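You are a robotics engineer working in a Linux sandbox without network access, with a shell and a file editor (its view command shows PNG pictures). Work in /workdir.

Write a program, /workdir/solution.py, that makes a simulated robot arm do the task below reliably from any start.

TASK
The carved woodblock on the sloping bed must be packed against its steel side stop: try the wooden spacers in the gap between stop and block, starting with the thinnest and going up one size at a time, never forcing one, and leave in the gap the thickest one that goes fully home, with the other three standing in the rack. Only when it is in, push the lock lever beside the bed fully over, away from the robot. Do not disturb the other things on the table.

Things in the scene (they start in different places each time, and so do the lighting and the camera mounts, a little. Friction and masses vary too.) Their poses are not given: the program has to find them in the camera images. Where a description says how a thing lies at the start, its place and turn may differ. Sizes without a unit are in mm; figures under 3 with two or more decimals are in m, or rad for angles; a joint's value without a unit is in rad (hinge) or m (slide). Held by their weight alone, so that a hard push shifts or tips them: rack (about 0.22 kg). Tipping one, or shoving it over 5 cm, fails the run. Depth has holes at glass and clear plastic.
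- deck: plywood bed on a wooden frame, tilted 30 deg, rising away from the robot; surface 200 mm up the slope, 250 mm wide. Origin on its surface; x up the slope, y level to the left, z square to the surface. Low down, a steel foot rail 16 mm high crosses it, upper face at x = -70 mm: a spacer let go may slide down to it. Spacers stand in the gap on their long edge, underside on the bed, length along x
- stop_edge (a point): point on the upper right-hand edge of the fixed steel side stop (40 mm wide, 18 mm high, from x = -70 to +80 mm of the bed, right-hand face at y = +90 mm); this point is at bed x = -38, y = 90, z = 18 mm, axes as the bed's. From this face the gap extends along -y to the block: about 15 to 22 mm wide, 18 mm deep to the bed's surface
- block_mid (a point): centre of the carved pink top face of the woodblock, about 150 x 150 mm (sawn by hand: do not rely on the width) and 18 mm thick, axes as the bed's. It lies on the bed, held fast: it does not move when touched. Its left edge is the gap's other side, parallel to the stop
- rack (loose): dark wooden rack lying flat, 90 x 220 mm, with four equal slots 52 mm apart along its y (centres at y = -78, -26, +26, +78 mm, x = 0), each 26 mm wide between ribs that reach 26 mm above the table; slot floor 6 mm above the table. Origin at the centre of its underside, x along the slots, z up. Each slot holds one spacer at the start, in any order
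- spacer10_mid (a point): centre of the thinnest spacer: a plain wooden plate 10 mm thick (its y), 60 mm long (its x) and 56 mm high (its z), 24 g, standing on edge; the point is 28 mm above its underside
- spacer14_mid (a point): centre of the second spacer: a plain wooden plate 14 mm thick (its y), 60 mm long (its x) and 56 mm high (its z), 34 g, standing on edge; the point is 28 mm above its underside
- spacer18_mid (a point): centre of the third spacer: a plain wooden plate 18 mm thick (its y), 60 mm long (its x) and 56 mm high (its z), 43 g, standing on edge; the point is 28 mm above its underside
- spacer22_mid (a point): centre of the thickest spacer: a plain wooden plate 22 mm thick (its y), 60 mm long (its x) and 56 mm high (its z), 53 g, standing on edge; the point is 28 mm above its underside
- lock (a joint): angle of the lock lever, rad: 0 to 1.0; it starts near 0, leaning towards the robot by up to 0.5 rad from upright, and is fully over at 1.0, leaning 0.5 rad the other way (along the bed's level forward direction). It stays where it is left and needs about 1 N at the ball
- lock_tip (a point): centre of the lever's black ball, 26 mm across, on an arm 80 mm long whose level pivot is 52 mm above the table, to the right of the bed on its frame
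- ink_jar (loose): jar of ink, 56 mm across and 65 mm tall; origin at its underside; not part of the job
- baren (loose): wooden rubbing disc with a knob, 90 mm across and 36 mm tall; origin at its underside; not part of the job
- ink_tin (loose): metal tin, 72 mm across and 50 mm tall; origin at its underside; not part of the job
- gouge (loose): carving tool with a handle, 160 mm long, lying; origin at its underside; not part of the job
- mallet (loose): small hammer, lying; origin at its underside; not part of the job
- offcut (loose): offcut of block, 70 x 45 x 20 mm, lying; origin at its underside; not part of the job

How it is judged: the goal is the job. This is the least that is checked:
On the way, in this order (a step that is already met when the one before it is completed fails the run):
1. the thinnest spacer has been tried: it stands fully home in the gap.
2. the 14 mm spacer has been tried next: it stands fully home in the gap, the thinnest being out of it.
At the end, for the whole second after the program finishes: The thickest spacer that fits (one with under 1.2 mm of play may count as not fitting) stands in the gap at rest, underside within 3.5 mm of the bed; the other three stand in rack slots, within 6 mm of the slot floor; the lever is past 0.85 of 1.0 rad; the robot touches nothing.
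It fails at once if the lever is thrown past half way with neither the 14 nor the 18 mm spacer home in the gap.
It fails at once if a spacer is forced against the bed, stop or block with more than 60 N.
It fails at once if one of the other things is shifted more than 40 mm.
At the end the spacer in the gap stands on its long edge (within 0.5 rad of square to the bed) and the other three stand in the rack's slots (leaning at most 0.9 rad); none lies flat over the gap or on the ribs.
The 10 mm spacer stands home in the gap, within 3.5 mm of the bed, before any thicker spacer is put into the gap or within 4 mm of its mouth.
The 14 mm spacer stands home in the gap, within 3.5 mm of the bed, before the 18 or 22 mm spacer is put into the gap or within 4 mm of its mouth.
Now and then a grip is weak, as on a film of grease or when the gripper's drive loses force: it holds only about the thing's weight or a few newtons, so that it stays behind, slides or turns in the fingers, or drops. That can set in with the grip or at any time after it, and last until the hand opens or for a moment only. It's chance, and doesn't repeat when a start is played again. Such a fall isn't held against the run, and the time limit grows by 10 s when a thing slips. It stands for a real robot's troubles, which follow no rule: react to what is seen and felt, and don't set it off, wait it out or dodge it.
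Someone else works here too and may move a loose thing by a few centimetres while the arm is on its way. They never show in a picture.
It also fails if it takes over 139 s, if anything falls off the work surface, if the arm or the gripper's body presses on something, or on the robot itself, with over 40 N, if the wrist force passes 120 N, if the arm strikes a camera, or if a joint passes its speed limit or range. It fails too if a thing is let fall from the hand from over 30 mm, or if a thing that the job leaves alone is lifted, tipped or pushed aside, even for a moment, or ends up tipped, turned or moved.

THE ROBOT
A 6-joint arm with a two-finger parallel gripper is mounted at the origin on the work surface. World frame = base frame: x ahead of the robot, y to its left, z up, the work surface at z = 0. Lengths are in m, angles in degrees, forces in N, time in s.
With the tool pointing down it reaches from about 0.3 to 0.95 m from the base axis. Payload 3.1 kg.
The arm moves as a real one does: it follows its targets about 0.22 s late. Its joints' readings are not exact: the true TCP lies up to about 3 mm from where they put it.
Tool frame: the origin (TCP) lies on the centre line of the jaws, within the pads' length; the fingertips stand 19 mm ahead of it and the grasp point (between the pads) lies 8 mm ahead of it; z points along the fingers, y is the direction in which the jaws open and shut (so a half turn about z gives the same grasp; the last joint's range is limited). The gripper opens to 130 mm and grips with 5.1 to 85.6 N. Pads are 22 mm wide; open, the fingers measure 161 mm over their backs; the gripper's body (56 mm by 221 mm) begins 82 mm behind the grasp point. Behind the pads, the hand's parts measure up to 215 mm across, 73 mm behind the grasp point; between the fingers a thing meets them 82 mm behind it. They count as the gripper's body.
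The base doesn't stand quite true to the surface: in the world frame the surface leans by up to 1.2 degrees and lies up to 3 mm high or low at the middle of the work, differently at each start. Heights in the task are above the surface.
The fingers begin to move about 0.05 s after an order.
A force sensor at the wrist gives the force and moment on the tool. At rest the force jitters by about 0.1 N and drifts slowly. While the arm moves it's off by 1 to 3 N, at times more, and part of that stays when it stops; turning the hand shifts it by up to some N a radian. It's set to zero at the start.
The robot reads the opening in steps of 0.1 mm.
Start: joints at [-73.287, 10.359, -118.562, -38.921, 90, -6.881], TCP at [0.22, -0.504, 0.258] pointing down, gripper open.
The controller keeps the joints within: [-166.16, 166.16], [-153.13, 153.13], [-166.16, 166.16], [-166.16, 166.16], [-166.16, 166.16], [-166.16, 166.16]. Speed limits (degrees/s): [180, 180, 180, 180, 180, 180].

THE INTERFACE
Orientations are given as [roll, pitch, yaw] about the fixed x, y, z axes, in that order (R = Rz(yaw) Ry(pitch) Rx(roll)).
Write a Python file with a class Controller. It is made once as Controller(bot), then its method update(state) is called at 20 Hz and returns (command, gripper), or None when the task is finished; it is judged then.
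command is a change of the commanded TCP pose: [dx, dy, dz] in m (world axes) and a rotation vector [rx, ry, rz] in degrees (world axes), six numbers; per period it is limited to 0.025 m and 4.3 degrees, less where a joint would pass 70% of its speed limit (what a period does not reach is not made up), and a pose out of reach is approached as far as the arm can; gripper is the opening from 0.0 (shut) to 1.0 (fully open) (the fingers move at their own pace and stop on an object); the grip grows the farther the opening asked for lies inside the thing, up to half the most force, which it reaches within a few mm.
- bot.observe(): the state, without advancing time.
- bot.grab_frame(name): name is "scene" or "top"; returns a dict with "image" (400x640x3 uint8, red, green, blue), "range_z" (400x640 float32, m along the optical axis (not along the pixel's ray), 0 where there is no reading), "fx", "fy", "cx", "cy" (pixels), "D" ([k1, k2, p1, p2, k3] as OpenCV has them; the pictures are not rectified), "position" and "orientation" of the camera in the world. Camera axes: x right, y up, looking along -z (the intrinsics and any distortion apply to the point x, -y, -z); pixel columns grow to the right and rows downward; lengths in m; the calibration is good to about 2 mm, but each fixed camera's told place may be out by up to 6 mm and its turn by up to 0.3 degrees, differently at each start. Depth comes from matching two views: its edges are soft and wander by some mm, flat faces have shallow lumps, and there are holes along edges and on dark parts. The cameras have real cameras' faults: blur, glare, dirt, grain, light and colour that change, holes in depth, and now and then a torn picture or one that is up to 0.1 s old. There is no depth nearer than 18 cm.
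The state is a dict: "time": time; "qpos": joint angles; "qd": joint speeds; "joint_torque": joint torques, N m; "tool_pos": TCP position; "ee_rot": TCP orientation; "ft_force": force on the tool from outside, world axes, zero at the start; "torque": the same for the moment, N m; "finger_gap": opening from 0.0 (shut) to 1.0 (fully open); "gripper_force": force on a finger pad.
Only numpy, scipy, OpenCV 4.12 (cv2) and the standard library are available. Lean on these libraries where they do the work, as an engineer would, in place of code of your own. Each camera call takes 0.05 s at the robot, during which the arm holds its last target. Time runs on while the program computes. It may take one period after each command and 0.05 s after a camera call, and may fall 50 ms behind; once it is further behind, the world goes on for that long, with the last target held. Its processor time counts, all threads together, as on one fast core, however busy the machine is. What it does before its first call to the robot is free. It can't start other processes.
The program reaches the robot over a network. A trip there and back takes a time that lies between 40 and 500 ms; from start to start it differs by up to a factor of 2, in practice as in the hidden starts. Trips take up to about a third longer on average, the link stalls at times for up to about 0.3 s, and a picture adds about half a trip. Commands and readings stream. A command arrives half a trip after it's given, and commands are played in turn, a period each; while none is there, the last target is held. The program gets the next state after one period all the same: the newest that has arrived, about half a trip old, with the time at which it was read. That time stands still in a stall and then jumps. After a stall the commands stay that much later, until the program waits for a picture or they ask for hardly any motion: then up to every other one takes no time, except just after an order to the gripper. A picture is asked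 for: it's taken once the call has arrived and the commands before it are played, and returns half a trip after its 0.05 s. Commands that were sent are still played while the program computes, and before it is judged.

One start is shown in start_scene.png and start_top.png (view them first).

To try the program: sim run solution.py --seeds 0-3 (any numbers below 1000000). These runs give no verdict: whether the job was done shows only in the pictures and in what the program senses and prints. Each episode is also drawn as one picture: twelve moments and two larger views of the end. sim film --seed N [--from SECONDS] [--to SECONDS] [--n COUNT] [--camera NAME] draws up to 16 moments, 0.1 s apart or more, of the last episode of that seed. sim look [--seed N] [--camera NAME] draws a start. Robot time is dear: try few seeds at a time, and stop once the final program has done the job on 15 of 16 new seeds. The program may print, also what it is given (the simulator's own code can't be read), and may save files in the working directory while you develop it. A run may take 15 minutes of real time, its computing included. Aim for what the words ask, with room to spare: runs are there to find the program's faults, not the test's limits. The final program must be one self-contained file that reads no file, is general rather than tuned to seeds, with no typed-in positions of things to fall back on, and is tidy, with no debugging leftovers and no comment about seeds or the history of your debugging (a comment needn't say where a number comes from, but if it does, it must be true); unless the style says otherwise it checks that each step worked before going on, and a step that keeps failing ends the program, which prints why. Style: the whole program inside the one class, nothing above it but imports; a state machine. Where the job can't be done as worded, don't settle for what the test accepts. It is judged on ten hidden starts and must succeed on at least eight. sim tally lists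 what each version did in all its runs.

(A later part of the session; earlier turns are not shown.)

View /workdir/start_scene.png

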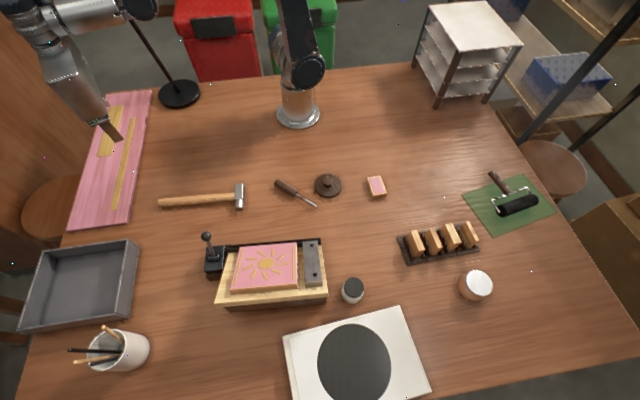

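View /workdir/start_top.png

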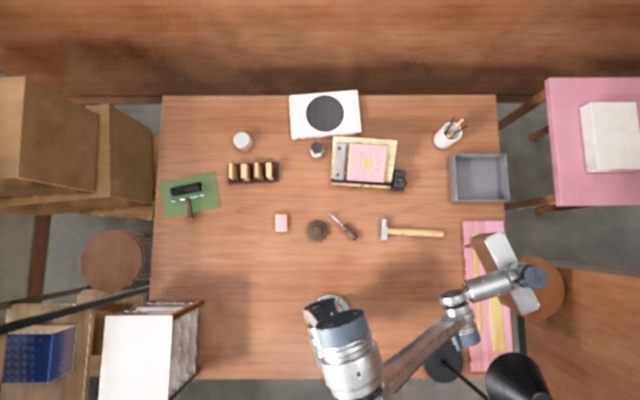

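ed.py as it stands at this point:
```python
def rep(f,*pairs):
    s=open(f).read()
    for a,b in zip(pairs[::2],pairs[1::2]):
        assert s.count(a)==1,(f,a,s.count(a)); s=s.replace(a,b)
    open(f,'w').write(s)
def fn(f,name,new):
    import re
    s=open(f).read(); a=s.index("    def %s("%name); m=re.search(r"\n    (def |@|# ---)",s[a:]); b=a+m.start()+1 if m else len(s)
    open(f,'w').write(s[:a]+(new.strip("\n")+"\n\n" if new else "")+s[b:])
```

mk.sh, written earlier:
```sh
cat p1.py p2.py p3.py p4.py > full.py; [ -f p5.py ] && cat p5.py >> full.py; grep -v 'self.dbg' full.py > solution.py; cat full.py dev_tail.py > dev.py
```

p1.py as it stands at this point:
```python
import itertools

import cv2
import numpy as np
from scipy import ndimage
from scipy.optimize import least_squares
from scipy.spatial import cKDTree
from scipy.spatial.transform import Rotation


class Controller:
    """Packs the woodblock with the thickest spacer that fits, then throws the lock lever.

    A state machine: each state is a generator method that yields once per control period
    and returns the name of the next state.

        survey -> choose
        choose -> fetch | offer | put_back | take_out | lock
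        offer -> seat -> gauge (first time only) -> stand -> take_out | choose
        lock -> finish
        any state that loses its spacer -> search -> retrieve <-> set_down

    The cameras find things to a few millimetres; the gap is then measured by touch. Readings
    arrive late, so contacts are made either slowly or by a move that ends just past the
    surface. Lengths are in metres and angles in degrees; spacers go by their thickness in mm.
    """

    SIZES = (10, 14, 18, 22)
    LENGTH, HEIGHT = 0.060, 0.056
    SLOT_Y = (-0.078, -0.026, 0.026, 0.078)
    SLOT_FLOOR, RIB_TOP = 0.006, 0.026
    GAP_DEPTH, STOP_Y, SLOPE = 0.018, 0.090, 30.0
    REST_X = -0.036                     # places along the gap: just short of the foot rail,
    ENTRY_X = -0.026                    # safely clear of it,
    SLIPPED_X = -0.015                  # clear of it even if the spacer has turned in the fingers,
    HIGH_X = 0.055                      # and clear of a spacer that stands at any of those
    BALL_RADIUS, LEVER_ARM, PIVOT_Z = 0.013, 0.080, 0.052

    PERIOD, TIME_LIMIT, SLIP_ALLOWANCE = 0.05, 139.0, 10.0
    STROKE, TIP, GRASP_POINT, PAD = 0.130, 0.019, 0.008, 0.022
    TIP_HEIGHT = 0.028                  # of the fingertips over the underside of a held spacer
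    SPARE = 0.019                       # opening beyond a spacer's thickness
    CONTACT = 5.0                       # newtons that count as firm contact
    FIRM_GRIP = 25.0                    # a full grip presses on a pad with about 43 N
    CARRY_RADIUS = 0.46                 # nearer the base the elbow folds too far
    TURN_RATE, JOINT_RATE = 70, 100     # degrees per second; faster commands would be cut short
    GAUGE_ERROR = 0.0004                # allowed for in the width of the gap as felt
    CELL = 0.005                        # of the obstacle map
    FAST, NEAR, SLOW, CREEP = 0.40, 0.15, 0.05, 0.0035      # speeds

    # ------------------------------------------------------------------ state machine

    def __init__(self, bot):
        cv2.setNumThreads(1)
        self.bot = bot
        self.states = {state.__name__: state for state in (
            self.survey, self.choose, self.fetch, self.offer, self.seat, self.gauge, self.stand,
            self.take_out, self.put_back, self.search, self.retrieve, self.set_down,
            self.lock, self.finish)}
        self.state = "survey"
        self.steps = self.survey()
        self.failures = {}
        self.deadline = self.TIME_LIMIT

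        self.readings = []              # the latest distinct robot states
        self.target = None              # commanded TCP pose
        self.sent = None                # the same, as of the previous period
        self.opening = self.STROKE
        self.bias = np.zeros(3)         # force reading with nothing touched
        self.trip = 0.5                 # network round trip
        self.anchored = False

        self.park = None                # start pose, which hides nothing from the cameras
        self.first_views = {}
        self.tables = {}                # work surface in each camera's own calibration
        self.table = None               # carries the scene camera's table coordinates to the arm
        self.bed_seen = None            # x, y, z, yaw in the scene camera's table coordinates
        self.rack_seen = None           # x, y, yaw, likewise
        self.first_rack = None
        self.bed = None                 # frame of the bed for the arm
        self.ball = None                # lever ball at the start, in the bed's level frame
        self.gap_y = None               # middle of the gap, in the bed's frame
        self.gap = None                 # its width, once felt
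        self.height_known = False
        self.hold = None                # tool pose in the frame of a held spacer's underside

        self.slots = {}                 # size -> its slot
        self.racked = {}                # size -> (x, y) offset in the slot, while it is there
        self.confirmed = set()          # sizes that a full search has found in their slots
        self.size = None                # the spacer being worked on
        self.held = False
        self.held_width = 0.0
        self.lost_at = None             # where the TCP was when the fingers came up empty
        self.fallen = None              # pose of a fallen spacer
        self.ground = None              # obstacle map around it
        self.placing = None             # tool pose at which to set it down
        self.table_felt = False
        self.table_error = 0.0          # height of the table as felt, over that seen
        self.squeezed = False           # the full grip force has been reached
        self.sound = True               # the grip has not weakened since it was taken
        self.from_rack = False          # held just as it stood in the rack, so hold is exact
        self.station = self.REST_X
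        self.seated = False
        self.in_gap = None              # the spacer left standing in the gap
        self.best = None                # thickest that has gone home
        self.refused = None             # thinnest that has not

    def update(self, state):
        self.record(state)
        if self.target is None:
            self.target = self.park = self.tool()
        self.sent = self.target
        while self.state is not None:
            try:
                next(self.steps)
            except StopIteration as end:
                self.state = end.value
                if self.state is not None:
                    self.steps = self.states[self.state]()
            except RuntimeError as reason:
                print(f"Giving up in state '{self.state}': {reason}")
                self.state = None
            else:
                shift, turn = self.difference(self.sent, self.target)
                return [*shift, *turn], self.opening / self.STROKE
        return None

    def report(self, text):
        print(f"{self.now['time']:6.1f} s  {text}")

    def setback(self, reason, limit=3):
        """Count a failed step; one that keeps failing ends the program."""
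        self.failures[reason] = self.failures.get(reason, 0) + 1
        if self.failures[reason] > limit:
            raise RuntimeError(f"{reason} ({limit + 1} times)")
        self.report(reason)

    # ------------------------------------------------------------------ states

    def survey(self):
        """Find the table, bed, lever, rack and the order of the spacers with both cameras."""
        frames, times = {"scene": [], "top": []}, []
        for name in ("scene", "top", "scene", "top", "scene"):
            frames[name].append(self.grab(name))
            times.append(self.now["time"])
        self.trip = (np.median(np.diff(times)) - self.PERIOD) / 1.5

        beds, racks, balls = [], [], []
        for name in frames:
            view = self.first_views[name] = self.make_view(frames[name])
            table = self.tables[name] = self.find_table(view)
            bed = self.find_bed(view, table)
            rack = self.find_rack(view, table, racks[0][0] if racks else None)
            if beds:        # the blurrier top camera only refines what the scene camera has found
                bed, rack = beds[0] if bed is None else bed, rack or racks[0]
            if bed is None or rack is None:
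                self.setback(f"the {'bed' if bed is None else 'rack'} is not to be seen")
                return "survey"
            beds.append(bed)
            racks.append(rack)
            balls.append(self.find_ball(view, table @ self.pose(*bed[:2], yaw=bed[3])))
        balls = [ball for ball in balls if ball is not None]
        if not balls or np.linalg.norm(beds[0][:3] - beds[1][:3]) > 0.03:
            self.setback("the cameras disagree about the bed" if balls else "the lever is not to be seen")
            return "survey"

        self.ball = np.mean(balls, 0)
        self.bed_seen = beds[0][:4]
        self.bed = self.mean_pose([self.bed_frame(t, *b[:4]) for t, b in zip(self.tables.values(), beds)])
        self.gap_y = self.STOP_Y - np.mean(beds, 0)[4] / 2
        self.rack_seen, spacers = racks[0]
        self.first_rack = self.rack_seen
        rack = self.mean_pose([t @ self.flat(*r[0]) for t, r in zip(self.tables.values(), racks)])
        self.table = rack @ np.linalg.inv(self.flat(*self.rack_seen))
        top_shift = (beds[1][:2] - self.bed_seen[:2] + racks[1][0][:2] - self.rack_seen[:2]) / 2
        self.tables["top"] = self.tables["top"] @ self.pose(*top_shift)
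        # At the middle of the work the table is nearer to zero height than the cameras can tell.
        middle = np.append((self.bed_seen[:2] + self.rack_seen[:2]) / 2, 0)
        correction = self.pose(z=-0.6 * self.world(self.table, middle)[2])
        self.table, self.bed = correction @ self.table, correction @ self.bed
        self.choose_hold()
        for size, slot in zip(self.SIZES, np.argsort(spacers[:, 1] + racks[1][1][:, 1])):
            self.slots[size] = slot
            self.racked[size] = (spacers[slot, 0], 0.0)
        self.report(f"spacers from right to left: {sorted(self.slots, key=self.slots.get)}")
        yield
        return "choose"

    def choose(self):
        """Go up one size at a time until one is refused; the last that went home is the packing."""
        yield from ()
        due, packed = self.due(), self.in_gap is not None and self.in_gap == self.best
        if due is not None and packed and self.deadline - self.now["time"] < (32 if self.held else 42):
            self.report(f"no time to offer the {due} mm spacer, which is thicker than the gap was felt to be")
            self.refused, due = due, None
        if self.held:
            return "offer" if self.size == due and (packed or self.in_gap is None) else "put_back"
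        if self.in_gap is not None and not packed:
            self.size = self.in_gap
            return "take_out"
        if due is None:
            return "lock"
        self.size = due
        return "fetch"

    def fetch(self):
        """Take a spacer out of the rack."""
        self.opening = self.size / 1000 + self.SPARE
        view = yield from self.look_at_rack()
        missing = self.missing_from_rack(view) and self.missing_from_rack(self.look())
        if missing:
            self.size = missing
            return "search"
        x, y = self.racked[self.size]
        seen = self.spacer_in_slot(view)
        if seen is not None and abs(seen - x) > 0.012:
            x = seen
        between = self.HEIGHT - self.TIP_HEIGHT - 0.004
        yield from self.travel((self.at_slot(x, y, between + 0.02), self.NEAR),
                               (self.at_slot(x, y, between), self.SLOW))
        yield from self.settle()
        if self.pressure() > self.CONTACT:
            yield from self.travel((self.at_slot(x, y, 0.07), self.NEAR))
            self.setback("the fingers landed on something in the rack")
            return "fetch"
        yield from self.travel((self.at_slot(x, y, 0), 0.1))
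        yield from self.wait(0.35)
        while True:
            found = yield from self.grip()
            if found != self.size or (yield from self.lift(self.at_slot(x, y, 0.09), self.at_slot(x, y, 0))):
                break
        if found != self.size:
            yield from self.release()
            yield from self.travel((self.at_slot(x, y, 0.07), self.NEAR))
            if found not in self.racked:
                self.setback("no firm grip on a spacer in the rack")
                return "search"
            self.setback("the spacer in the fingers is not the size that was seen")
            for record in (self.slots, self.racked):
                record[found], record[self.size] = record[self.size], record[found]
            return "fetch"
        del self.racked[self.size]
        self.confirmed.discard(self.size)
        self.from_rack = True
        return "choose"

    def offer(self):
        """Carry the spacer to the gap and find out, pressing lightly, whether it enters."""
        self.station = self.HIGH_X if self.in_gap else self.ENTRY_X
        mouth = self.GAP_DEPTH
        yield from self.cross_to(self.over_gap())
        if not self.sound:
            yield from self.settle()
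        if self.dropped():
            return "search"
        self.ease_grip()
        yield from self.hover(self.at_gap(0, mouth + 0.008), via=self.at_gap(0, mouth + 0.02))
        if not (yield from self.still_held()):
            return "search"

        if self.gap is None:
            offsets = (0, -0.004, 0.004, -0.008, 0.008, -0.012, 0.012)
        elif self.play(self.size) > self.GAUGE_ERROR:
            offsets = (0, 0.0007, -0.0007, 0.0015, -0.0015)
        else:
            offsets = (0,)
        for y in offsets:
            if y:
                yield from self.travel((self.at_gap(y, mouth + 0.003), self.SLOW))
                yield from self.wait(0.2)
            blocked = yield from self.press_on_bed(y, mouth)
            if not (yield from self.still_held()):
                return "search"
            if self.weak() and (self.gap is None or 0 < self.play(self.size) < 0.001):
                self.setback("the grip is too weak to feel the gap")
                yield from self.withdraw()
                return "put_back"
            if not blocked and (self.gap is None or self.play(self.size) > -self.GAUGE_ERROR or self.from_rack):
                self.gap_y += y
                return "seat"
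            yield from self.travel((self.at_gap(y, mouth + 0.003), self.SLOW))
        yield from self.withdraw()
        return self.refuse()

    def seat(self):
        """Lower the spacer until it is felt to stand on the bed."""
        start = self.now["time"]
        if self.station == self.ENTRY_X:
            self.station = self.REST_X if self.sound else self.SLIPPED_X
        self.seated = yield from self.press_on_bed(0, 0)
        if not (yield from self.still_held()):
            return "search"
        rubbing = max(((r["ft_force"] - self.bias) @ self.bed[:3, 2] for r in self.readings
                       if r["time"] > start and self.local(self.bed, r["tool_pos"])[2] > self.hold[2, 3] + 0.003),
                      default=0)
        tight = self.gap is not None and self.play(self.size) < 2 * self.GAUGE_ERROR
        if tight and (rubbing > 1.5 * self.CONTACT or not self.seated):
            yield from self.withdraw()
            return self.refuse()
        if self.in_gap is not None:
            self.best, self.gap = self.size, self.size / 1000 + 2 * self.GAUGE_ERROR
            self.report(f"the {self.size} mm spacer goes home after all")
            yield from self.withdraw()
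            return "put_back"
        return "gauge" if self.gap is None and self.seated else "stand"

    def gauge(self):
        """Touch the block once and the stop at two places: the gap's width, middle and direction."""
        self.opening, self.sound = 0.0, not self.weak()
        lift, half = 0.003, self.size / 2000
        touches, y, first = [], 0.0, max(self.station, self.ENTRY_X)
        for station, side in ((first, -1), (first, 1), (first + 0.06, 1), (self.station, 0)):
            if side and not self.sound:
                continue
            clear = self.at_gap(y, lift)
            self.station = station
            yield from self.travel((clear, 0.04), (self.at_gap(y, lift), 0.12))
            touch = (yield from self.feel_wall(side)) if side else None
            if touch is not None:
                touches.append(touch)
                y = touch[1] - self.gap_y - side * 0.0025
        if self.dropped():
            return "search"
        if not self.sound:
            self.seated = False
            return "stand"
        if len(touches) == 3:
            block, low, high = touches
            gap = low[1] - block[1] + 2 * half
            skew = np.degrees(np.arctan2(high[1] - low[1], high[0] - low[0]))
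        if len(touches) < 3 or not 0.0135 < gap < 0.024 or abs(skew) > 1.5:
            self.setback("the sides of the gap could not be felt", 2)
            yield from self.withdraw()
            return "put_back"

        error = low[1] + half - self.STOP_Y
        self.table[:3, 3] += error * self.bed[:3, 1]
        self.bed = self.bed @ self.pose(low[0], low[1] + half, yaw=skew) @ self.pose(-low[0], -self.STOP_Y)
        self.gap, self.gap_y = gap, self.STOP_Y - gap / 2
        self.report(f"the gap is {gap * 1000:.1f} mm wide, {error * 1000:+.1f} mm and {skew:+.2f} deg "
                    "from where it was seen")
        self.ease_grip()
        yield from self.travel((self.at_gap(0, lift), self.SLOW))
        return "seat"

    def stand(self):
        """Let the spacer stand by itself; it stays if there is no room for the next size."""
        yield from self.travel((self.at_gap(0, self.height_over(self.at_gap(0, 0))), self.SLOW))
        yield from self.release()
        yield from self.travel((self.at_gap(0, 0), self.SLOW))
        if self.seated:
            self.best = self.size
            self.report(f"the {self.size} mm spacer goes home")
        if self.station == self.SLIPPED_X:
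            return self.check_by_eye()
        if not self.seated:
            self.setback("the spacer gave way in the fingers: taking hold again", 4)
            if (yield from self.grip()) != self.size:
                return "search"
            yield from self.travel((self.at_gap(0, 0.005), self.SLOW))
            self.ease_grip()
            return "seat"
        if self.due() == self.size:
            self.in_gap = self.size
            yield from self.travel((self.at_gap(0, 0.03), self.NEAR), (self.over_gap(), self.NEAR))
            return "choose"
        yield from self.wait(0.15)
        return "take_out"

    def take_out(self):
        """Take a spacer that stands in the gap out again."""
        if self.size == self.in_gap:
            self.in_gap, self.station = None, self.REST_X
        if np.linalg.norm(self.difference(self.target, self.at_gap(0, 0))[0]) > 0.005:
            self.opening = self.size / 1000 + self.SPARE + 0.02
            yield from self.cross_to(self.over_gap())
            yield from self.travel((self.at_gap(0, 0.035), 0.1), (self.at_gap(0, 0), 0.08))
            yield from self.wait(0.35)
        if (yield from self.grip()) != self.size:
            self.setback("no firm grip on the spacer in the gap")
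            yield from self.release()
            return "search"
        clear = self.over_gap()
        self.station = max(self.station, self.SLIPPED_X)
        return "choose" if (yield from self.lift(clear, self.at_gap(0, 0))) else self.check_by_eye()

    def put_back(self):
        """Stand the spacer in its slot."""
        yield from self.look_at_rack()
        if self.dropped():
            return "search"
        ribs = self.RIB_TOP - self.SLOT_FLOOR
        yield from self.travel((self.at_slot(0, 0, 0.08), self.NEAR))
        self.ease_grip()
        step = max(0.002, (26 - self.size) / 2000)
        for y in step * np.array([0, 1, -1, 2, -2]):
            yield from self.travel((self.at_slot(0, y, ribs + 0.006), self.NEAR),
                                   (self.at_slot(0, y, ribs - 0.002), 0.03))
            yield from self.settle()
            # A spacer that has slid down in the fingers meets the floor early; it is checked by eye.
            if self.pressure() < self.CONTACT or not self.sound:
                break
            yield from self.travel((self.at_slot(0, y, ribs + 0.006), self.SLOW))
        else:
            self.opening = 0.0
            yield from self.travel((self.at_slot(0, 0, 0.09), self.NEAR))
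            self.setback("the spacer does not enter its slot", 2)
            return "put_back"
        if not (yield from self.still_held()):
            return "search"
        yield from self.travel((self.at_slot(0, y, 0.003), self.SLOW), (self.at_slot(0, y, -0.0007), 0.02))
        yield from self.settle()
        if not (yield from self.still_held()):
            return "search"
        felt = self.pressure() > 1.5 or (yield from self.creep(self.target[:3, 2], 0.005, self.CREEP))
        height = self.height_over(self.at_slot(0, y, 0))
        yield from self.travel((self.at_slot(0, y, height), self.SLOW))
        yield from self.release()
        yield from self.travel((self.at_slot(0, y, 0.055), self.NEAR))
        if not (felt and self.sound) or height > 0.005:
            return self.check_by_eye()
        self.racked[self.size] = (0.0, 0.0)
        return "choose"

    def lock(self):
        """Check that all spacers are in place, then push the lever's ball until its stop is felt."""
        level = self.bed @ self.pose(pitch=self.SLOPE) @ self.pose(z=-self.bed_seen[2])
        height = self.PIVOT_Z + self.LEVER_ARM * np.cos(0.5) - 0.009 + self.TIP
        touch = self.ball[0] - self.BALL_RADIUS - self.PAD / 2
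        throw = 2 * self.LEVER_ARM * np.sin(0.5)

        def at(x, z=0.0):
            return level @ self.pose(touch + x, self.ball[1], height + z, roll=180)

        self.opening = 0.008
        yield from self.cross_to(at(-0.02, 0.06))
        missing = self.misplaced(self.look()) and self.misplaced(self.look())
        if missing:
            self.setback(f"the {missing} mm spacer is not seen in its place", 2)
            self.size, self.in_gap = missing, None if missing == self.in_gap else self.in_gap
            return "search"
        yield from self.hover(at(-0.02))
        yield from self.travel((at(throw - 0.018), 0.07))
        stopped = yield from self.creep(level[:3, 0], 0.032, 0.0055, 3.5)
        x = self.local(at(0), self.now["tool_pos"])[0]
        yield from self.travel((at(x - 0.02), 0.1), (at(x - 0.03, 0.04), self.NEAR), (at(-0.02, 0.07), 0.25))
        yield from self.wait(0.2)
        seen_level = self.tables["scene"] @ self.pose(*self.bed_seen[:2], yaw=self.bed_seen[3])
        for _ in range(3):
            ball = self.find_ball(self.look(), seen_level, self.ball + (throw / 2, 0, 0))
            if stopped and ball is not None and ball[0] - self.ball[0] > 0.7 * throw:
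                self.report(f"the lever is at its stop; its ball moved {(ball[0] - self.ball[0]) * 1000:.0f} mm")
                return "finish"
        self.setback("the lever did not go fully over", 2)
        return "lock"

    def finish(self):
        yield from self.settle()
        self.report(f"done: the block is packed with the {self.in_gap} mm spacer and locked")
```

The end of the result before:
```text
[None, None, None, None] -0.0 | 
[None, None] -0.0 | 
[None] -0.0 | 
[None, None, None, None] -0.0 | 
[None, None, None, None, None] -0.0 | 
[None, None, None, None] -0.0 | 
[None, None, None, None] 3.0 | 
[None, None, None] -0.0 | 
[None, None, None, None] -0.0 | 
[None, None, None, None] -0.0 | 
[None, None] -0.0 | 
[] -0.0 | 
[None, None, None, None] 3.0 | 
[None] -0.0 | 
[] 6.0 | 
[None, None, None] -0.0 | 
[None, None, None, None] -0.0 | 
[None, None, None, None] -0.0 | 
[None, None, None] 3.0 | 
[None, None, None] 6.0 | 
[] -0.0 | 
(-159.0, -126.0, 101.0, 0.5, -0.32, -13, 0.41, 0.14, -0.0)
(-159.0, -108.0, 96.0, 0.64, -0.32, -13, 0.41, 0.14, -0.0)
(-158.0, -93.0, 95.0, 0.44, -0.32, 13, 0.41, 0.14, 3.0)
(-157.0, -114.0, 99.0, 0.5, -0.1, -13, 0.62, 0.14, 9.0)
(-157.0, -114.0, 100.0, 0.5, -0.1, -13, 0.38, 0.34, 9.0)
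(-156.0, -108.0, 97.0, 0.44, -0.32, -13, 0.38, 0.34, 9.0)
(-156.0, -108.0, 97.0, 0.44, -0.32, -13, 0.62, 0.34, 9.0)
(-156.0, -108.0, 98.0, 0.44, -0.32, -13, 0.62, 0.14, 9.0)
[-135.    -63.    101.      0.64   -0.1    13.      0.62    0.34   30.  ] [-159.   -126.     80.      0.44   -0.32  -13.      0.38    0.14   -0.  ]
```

```bash
cd /workdir; python3 - <<'E'
from ed import *
rep('p1.py',"self.creep(self.target[:3, 2], 0.005","self.creep(-self.table[:3, 2], 0.005")
E
sh mk.sh; cat dev.py > slip.py; cat >> slip.py <<'E'
Dev=Controller
class Controller(Dev):
    done=set(); k=0; prev=None
    def hook(s,r):
        s.k=s.k+1 if s.state==s.prev else 0; s.prev=s.state
        key=(s.state,s.size)
        if key not in s.done and s.held and ((key in(('offer',10),('offer',18)) and s.k>20) or key==('take_out',14)):
            s.done.add(key); s.sound=s.from_rack=False
        return r
E
sim run dev.py --seeds 105; sim run slip.py --seeds 103
```

```text
seed 105: ran (110.62 s, 2.84 s of it while the program computed)
  peaks (forces smoothed over 0.04 s; joint_speed as a share of its limit): {'wrist_N': 23.47, 'joint_speed': 0.52}
  printed:
       3.3 s  spacers from right to left: [10, 18, 22, 14]
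      30.4 s  the gap is 20.4 mm wide, -2.8 mm and +0.09 deg from where it was seen
      32.6 s  the 10 mm spacer goes home
      55.1 s  the 14 mm spacer goes home
      77.9 s  the 18 mm spacer goes home
      90.3 s  the 22 mm spacer does not go in
          [gap] (80, 55, -74, -11) -0.036
     108.3 s  the lever is at its stop; its ball moved 67 mm
     108.9 s  done: the block is packed with the 18 mm spacer and locked
          [0.8578 trip 0.43 (0N) survey@0.0 (0N) fetch@4.5 (5N) offer@13.5 (7N) seat@20.1 (8N) gauge@22.0 (25N) seat@30.6 (18N) stand@31.7 (19N) take_out@32.8 (5N) put_back@34.2 (8N) fetch@41.6 (4N) offer@48.1 (8N) seat@52.8 (22N) stand@54.3 (23N) take_out@55.3 (5N) put_back@56.8 (15N) fetch@65.1 (5N) offer@71.2 (6N) seat@75.6 (22N) stand@77.0 (24N) fetch@78.5 (9N) offer@85.5 (27N) put_back@90.3 (8N) lock@97.7 (24N) finish@107.6 (4N) None@108.9 ]
seed 105 drawn, picture: /workdir/pics/film_47_105.png
1 run
seed 103: ran (123.94 s, 2.86 s of it while the program computed)
  peaks (forces smoothed over 0.04 s; joint_speed as a share of its limit): {'wrist_N': 18.74, 'joint_speed': 0.49}
  printed:
       2.5 s  spacers from right to left: [22, 14, 18, 10]
          [rack 8.2] 0.54 0.07 [ 0. -4.  0.] [ 0.02 -0.67 -0.08] [-5.6   2.12]
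      31.0 s  the gap is 20.5 mm wide, -2.3 mm and +0.09 deg from where it was seen
      34.2 s  the 10 mm spacer goes home
      34.2 s  the 10 mm spacer has to be looked for
          [gap] (60, 57, -75, -15) -0.036
      61.8 s  the 14 mm spacer goes home
      64.2 s  the grip weakened: setting the spacer down again
      67.1 s  the 14 mm spacer has to be looked for
          [gap] (71, 56, -74, -15) -0.036
      91.9 s  the 18 mm spacer goes home
      91.9 s  the 18 mm spacer has to be looked for
          [gap] (90, 58, -78, -14) -0.036
     105.0 s  the 22 mm spacer does not go in
          [gap] (84, 55, -80, -11) -0.036
     121.7 s  the lever is at its stop; its ball moved 67 mm
     122.3 s  done: the block is packed with the 18 mm spacer and locked
          [0.8391 trip 0.32 (0N) survey@0.0 (0N) fetch@3.7 (4N) offer@12.5 (5N) seat@20.9 (5N) gauge@23.2 (20N) seat@31.2 (6N) stand@33.4 (20N) search@34.2 (3N) take_out@35.0 (4N) put_back@38.5 (10N) fetch@45.8 (6N) offer@51.3 (6N) seat@58.6 (6N) stand@61.0 (20N) take_out@61.9 (4N) search@67.1 (4N) take_out@67.9 (5N) put_back@71.4 (8N) fetch@78.3 (4N) offer@83.8 (5N) seat@89.7 (18N) stand@91.1 (19N) search@91.9 (3N) fetch@92.7 (10N) offer@99.5 (12N) put_back@105.0 (8N) lock@111.7 (17N) finish@121.2 (3N) None@122.3 ]
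seed 103 drawn, picture: /workdir/pics/film_48_103.png
1 run
```

```bash
cd /workdir; md5sum solution.py; sim run solution.py --seeds 200-207 | grep -v 'printed:\|right to left'
```

```text
eb40c332c38fb094d14ae47618b0173a  solution.py
seed 200: ran (94.41 s, 2.73 s of it while the program computed)
  peaks (forces smoothed over 0.04 s; joint_speed as a share of its limit): {'wrist_N': 17.21, 'joint_speed': 0.54}
      27.6 s  the gap is 20.7 mm wide, +3.4 mm and +0.22 deg from where it was seen
      29.4 s  the 10 mm spacer goes home
      48.4 s  the 14 mm spacer goes home
      67.3 s  the 18 mm spacer goes home
      78.2 s  the 22 mm spacer does not go in
      92.5 s  the lever is at its stop; its ball moved 63 mm
      92.9 s  done: the block is packed with the 18 mm spacer and locked
seed 201: ran (82.75 s, 2.7 s of it while the program computed)
  peaks (forces smoothed over 0.04 s; joint_speed as a share of its limit): {'wrist_N': 20.22, 'joint_speed': 0.39}
      29.3 s  the gap is 16.5 mm wide, -1.9 mm and +0.21 deg from where it was seen
      31.3 s  the 10 mm spacer goes home
      51.9 s  the 14 mm spacer goes home
      63.9 s  the 18 mm spacer does not go in
      80.6 s  the lever is at its stop; its ball moved 64 mm
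      81.1 s  done: the block is packed with the 14 mm spacer and locked
seed 202: ran (119.59 s, 3.49 s of it while the program computed)
  peaks (forces smoothed over 0.04 s; joint_speed as a share of its limit): {'wrist_N': 19.31, 'joint_speed': 0.44}
      29.6 s  the gap is 18.4 mm wide, +1.9 mm and -0.09 deg from where it was seen
      31.6 s  the 10 mm spacer goes home
      46.6 s  the grip weakened: setting the spacer down again
      57.9 s  the 14 mm spacer goes home
      79.6 s  the 18 mm spacer goes home
      88.2 s  the 22 mm spacer has to be looked for
      99.3 s  the 22 mm spacer does not go in
     117.5 s  the lever is at its stop; its ball moved 76 mm
     118.0 s  done: the block is packed with the 18 mm spacer and locked
seed 203: ran (107.13 s, 3.08 s of it while the program computed)
  peaks (forces smoothed over 0.04 s; joint_speed as a share of its limit): {'wrist_N': 21.27, 'joint_speed': 0.53}
      30.7 s  the gap is 19.8 mm wide, -2.1 mm and +0.01 deg from where it was seen
      32.8 s  the 10 mm spacer goes home
      53.8 s  the 14 mm spacer goes home
      75.0 s  the 18 mm spacer goes home
      87.7 s  the 22 mm spacer does not go in
     104.8 s  the lever is at its stop; its ball moved 65 mm
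     105.4 s  done: the block is packed with the 18 mm spacer and locked
seed 204: ran (101.82 s, 3.01 s of it while the program computed)
  peaks (forces smoothed over 0.04 s; joint_speed as a share of its limit): {'wrist_N': 21.95, 'joint_speed': 0.54}
      28.2 s  the gap is 19.5 mm wide, +3.5 mm and +0.14 deg from where it was seen
      30.0 s  the 10 mm spacer goes home
      49.9 s  the 14 mm spacer goes home
      70.0 s  the 18 mm spacer goes home
      82.5 s  the 22 mm spacer does not go in
      89.5 s  the 22 mm spacer has to be looked for
      99.5 s  the lever is at its stop; its ball moved 63 mm
     100.2 s  done: the block is packed with the 18 mm spacer and locked
seed 205: ran (128.15 s, 2.99 s of it while the program computed)
  peaks (forces smoothed over 0.04 s; joint_speed as a share of its limit): {'wrist_N': 24.27, 'joint_speed': 0.53}
      25.9 s  the spacer gave way in the fingers: taking hold again
      35.1 s  the gap is 18.4 mm wide, -1.1 mm and +0.16 deg from where it was seen
      37.1 s  the 10 mm spacer goes home
      53.3 s  the 14 mm spacer has to be looked for
      66.5 s  the 14 mm spacer goes home
      92.6 s  the 18 mm spacer goes home
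     106.0 s  the 22 mm spacer does not go in
     113.3 s  the 22 mm spacer has to be looked for
     126.0 s  the lever is at its stop; its ball moved 70 mm
     126.5 s  done: the block is packed with the 18 mm spacer and locked
seed 206: ran (80.28 s, 2.46 s of it while the program computed)
  peaks (forces smoothed over 0.04 s; joint_speed as a share of its limit): {'wrist_N': 18.29, 'joint_speed': 0.53}
      28.2 s  the gap is 17.1 mm wide, +0.2 mm and +0.27 deg from where it was seen
      30.1 s  the 10 mm spacer goes home
      50.3 s  the 14 mm spacer goes home
      61.4 s  the 18 mm spacer does not go in
      77.8 s  the lever is at its stop; its ball moved 69 mm
      78.7 s  done: the block is packed with the 14 mm spacer and locked
seed 207: ran (115.99 s, 3.08 s of it while the program computed)
  peaks (forces smoothed over 0.04 s; joint_speed as a share of its limit): {'wrist_N': 29.02, 'joint_speed': 0.52}
      31.7 s  the gap is 18.2 mm wide, +0.0 mm and +0.26 deg from where it was seen
      33.8 s  the 10 mm spacer goes home
      55.8 s  the 14 mm spacer goes home
      76.0 s  the 18 mm spacer does not go in
      90.7 s  the grip weakened: setting the spacer down again
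     102.5 s  the 14 mm spacer goes home
     113.7 s  the lever is at its stop; its ball moved 69 mm
     114.2 s  done: the block is packed with the 14 mm spacer and locked
seed 200 drawn, picture: /workdir/pics/film_56_200.png
seed 201 drawn, picture: /workdir/pics/film_56_201.png
seed 202 drawn, picture: /workdir/pics/film_56_202.png
seed 203 drawn, picture: /workdir/pics/film_56_203.png
seed 204 drawn, picture: /workdir/pics/film_56_204.png
seed 205 drawn, picture: /workdir/pics/film_56_205.png
seed 206 drawn, picture: /workdir/pics/film_56_206.png
seed 207 drawn, picture: /workdir/pics/film_56_207.png
8 run
```

```bash
cd /workdir && md5sum solution.py && sim run solution.py --seeds 208-215 2>&1 | tail -150
```

```text
eb40c332c38fb094d14ae47618b0173a  solution.py
seed 208: ran (106.82 s, 2.94 s of it while the program computed)
  peaks (forces smoothed over 0.04 s; joint_speed as a share of its limit): {'wrist_N': 18.75, 'joint_speed': 0.44}
  printed:
       2.6 s  spacers from right to left: [22, 18, 14, 10]
      30.6 s  the gap is 19.3 mm wide, +1.1 mm and +0.23 deg from where it was seen
      32.7 s  the 10 mm spacer goes home
      54.2 s  the 14 mm spacer goes home
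      77.0 s  the 18 mm spacer goes home
      88.7 s  the 22 mm spacer does not go in
     104.4 s  the lever is at its stop; its ball moved 64 mm
     105.2 s  done: the block is packed with the 18 mm spacer and locked
seed 209: ran (74.53 s, 2.76 s of it while the program computed)
  peaks (forces smoothed over 0.04 s; joint_speed as a share of its limit): {'wrist_N': 17.43, 'joint_speed': 0.53}
  printed:
       2.0 s  spacers from right to left: [10, 22, 18, 14]
      25.4 s  the gap is 16.9 mm wide, +3.0 mm and +0.13 deg from where it was seen
      27.1 s  the 10 mm spacer goes home
      46.3 s  the 14 mm spacer goes home
      57.4 s  the 18 mm spacer does not go in
      72.6 s  the lever is at its stop; its ball moved 67 mm
      73.0 s  done: the block is packed with the 14 mm spacer and locked
seed 210: ran (80.56 s, 2.82 s of it while the program computed)
  peaks (forces smoothed over 0.04 s; joint_speed as a share of its limit): {'wrist_N': 20.96, 'joint_speed': 0.48}
  printed:
       2.3 s  spacers from right to left: [18, 14, 10, 22]
      30.0 s  the gap is 16.6 mm wide, +4.6 mm and +0.06 deg from where it was seen
      31.8 s  the 10 mm spacer goes home
      51.5 s  the 14 mm spacer goes home
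      63.0 s  the 18 mm spacer does not go in
      78.6 s  the lever is at its stop; its ball moved 64 mm
      79.0 s  done: the block is packed with the 14 mm spacer and locked
seed 211: ran (109.12 s, 2.98 s of it while the program computed)
  peaks (forces smoothed over 0.04 s; joint_speed as a share of its limit): {'wrist_N': 16.94, 'joint_speed': 0.39}
  printed:
       2.0 s  spacers from right to left: [22, 10, 14, 18]
      29.1 s  the gap is 18.5 mm wide, +2.8 mm and +0.08 deg from where it was seen
      30.9 s  the 10 mm spacer goes home
      51.6 s  the 14 mm spacer goes home
      60.0 s  the 14 mm spacer has to be looked for
      74.9 s  the 18 mm spacer goes home
      88.0 s  the 22 mm spacer does not go in
     106.6 s  the lever is at its stop; its ball moved 67 mm
     107.6 s  done: the block is packed with the 18 mm spacer and locked
seed 212: ran (121.52 s, 2.98 s of it while the program computed)
  peaks (forces smoothed over 0.04 s; joint_speed as a share of its limit): {'wrist_N': 23.06, 'joint_speed': 0.53}
  printed:
       3.1 s  spacers from right to left: [22, 18, 14, 10]
      30.0 s  the gap is 18.2 mm wide, +0.8 mm and +0.12 deg from where it was seen
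      32.1 s  the 10 mm spacer goes home
      34.6 s  the grip weakened: setting the spacer down again
      37.7 s  the 10 mm spacer has to be looked for
      61.4 s  the 14 mm spacer goes home
      76.8 s  the grip weakened: setting the spacer down again
      89.4 s  the 18 mm spacer goes home
     101.1 s  the 22 mm spacer does not go in
     119.3 s  the lever is at its stop; its ball moved 76 mm
     119.8 s  done: the block is packed with the 18 mm spacer and locked
seed 213: ran (110.64 s, 3.33 s of it while the program computed)
  peaks (forces smoothed over 0.04 s; joint_speed as a share of its limit): {'wrist_N': 22.37, 'joint_speed': 0.52}
  printed:
       2.3 s  spacers from right to left: [22, 10, 14, 18]
      31.8 s  the gap is 21.1 mm wide, -1.7 mm and +0.01 deg from where it was seen
      33.6 s  the 10 mm spacer goes home
      54.4 s  the 14 mm spacer goes home
      75.5 s  the 18 mm spacer goes home
      83.2 s  the grip weakened: setting the spacer down again
      92.3 s  the 22 mm spacer does not go in
     108.3 s  the lever is at its stop; its ball moved 63 mm
     109.0 s  done: the block is packed with the 18 mm spacer and locked
seed 214: ran (109.37 s, 2.9 s of it while the program computed)
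  peaks (forces smoothed over 0.04 s; joint_speed as a share of its limit): {'wrist_N': 22.5, 'joint_speed': 0.48}
  printed:
       2.7 s  spacers from right to left: [22, 14, 18, 10]
      30.8 s  the gap is 20.0 mm wide, +2.0 mm and +0.12 deg from where it was seen
      32.9 s  the 10 mm spacer goes home
      54.1 s  the 14 mm spacer goes home
      75.4 s  the 18 mm spacer goes home
      87.2 s  the 22 mm spacer does not go in
     107.2 s  the lever is at its stop; its ball moved 65 mm
     107.7 s  done: the block is packed with the 18 mm spacer and locked
seed 215: ran (100.12 s, 2.98 s of it while the program computed)
  peaks (forces smoothed over 0.04 s; joint_speed as a share of its limit): {'wrist_N': 17.47, 'joint_speed': 0.52}
  printed:
       1.9 s  spacers from right to left: [22, 14, 10, 18]
      27.3 s  the gap is 18.6 mm wide, -4.4 mm and +0.40 deg from where it was seen
      29.1 s  the 10 mm spacer goes home
      47.7 s  the 14 mm spacer goes home
      71.0 s  the 18 mm spacer goes home
      81.9 s  the 22 mm spacer does not go in
      98.2 s  the lever is at its stop; its ball moved 75 mm
      98.6 s  done: the block is packed with the 18 mm spacer and locked
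seed 208 drawn, picture: /workdir/pics/film_64_208.png
seed 209 drawn, picture: /workdir/pics/film_64_209.png
seed 210 drawn, picture: /workdir/pics/film_64_210.png
seed 211 drawn, picture: /workdir/pics/film_64_211.png
seed 212 drawn, picture: /workdir/pics/film_64_212.png
seed 213 drawn, picture: /workdir/pics/film_64_213.png
seed 214 drawn, picture: /workdir/pics/film_64_214.png
seed 215 drawn, picture: /workdir/pics/film_64_215.png
8 run
```

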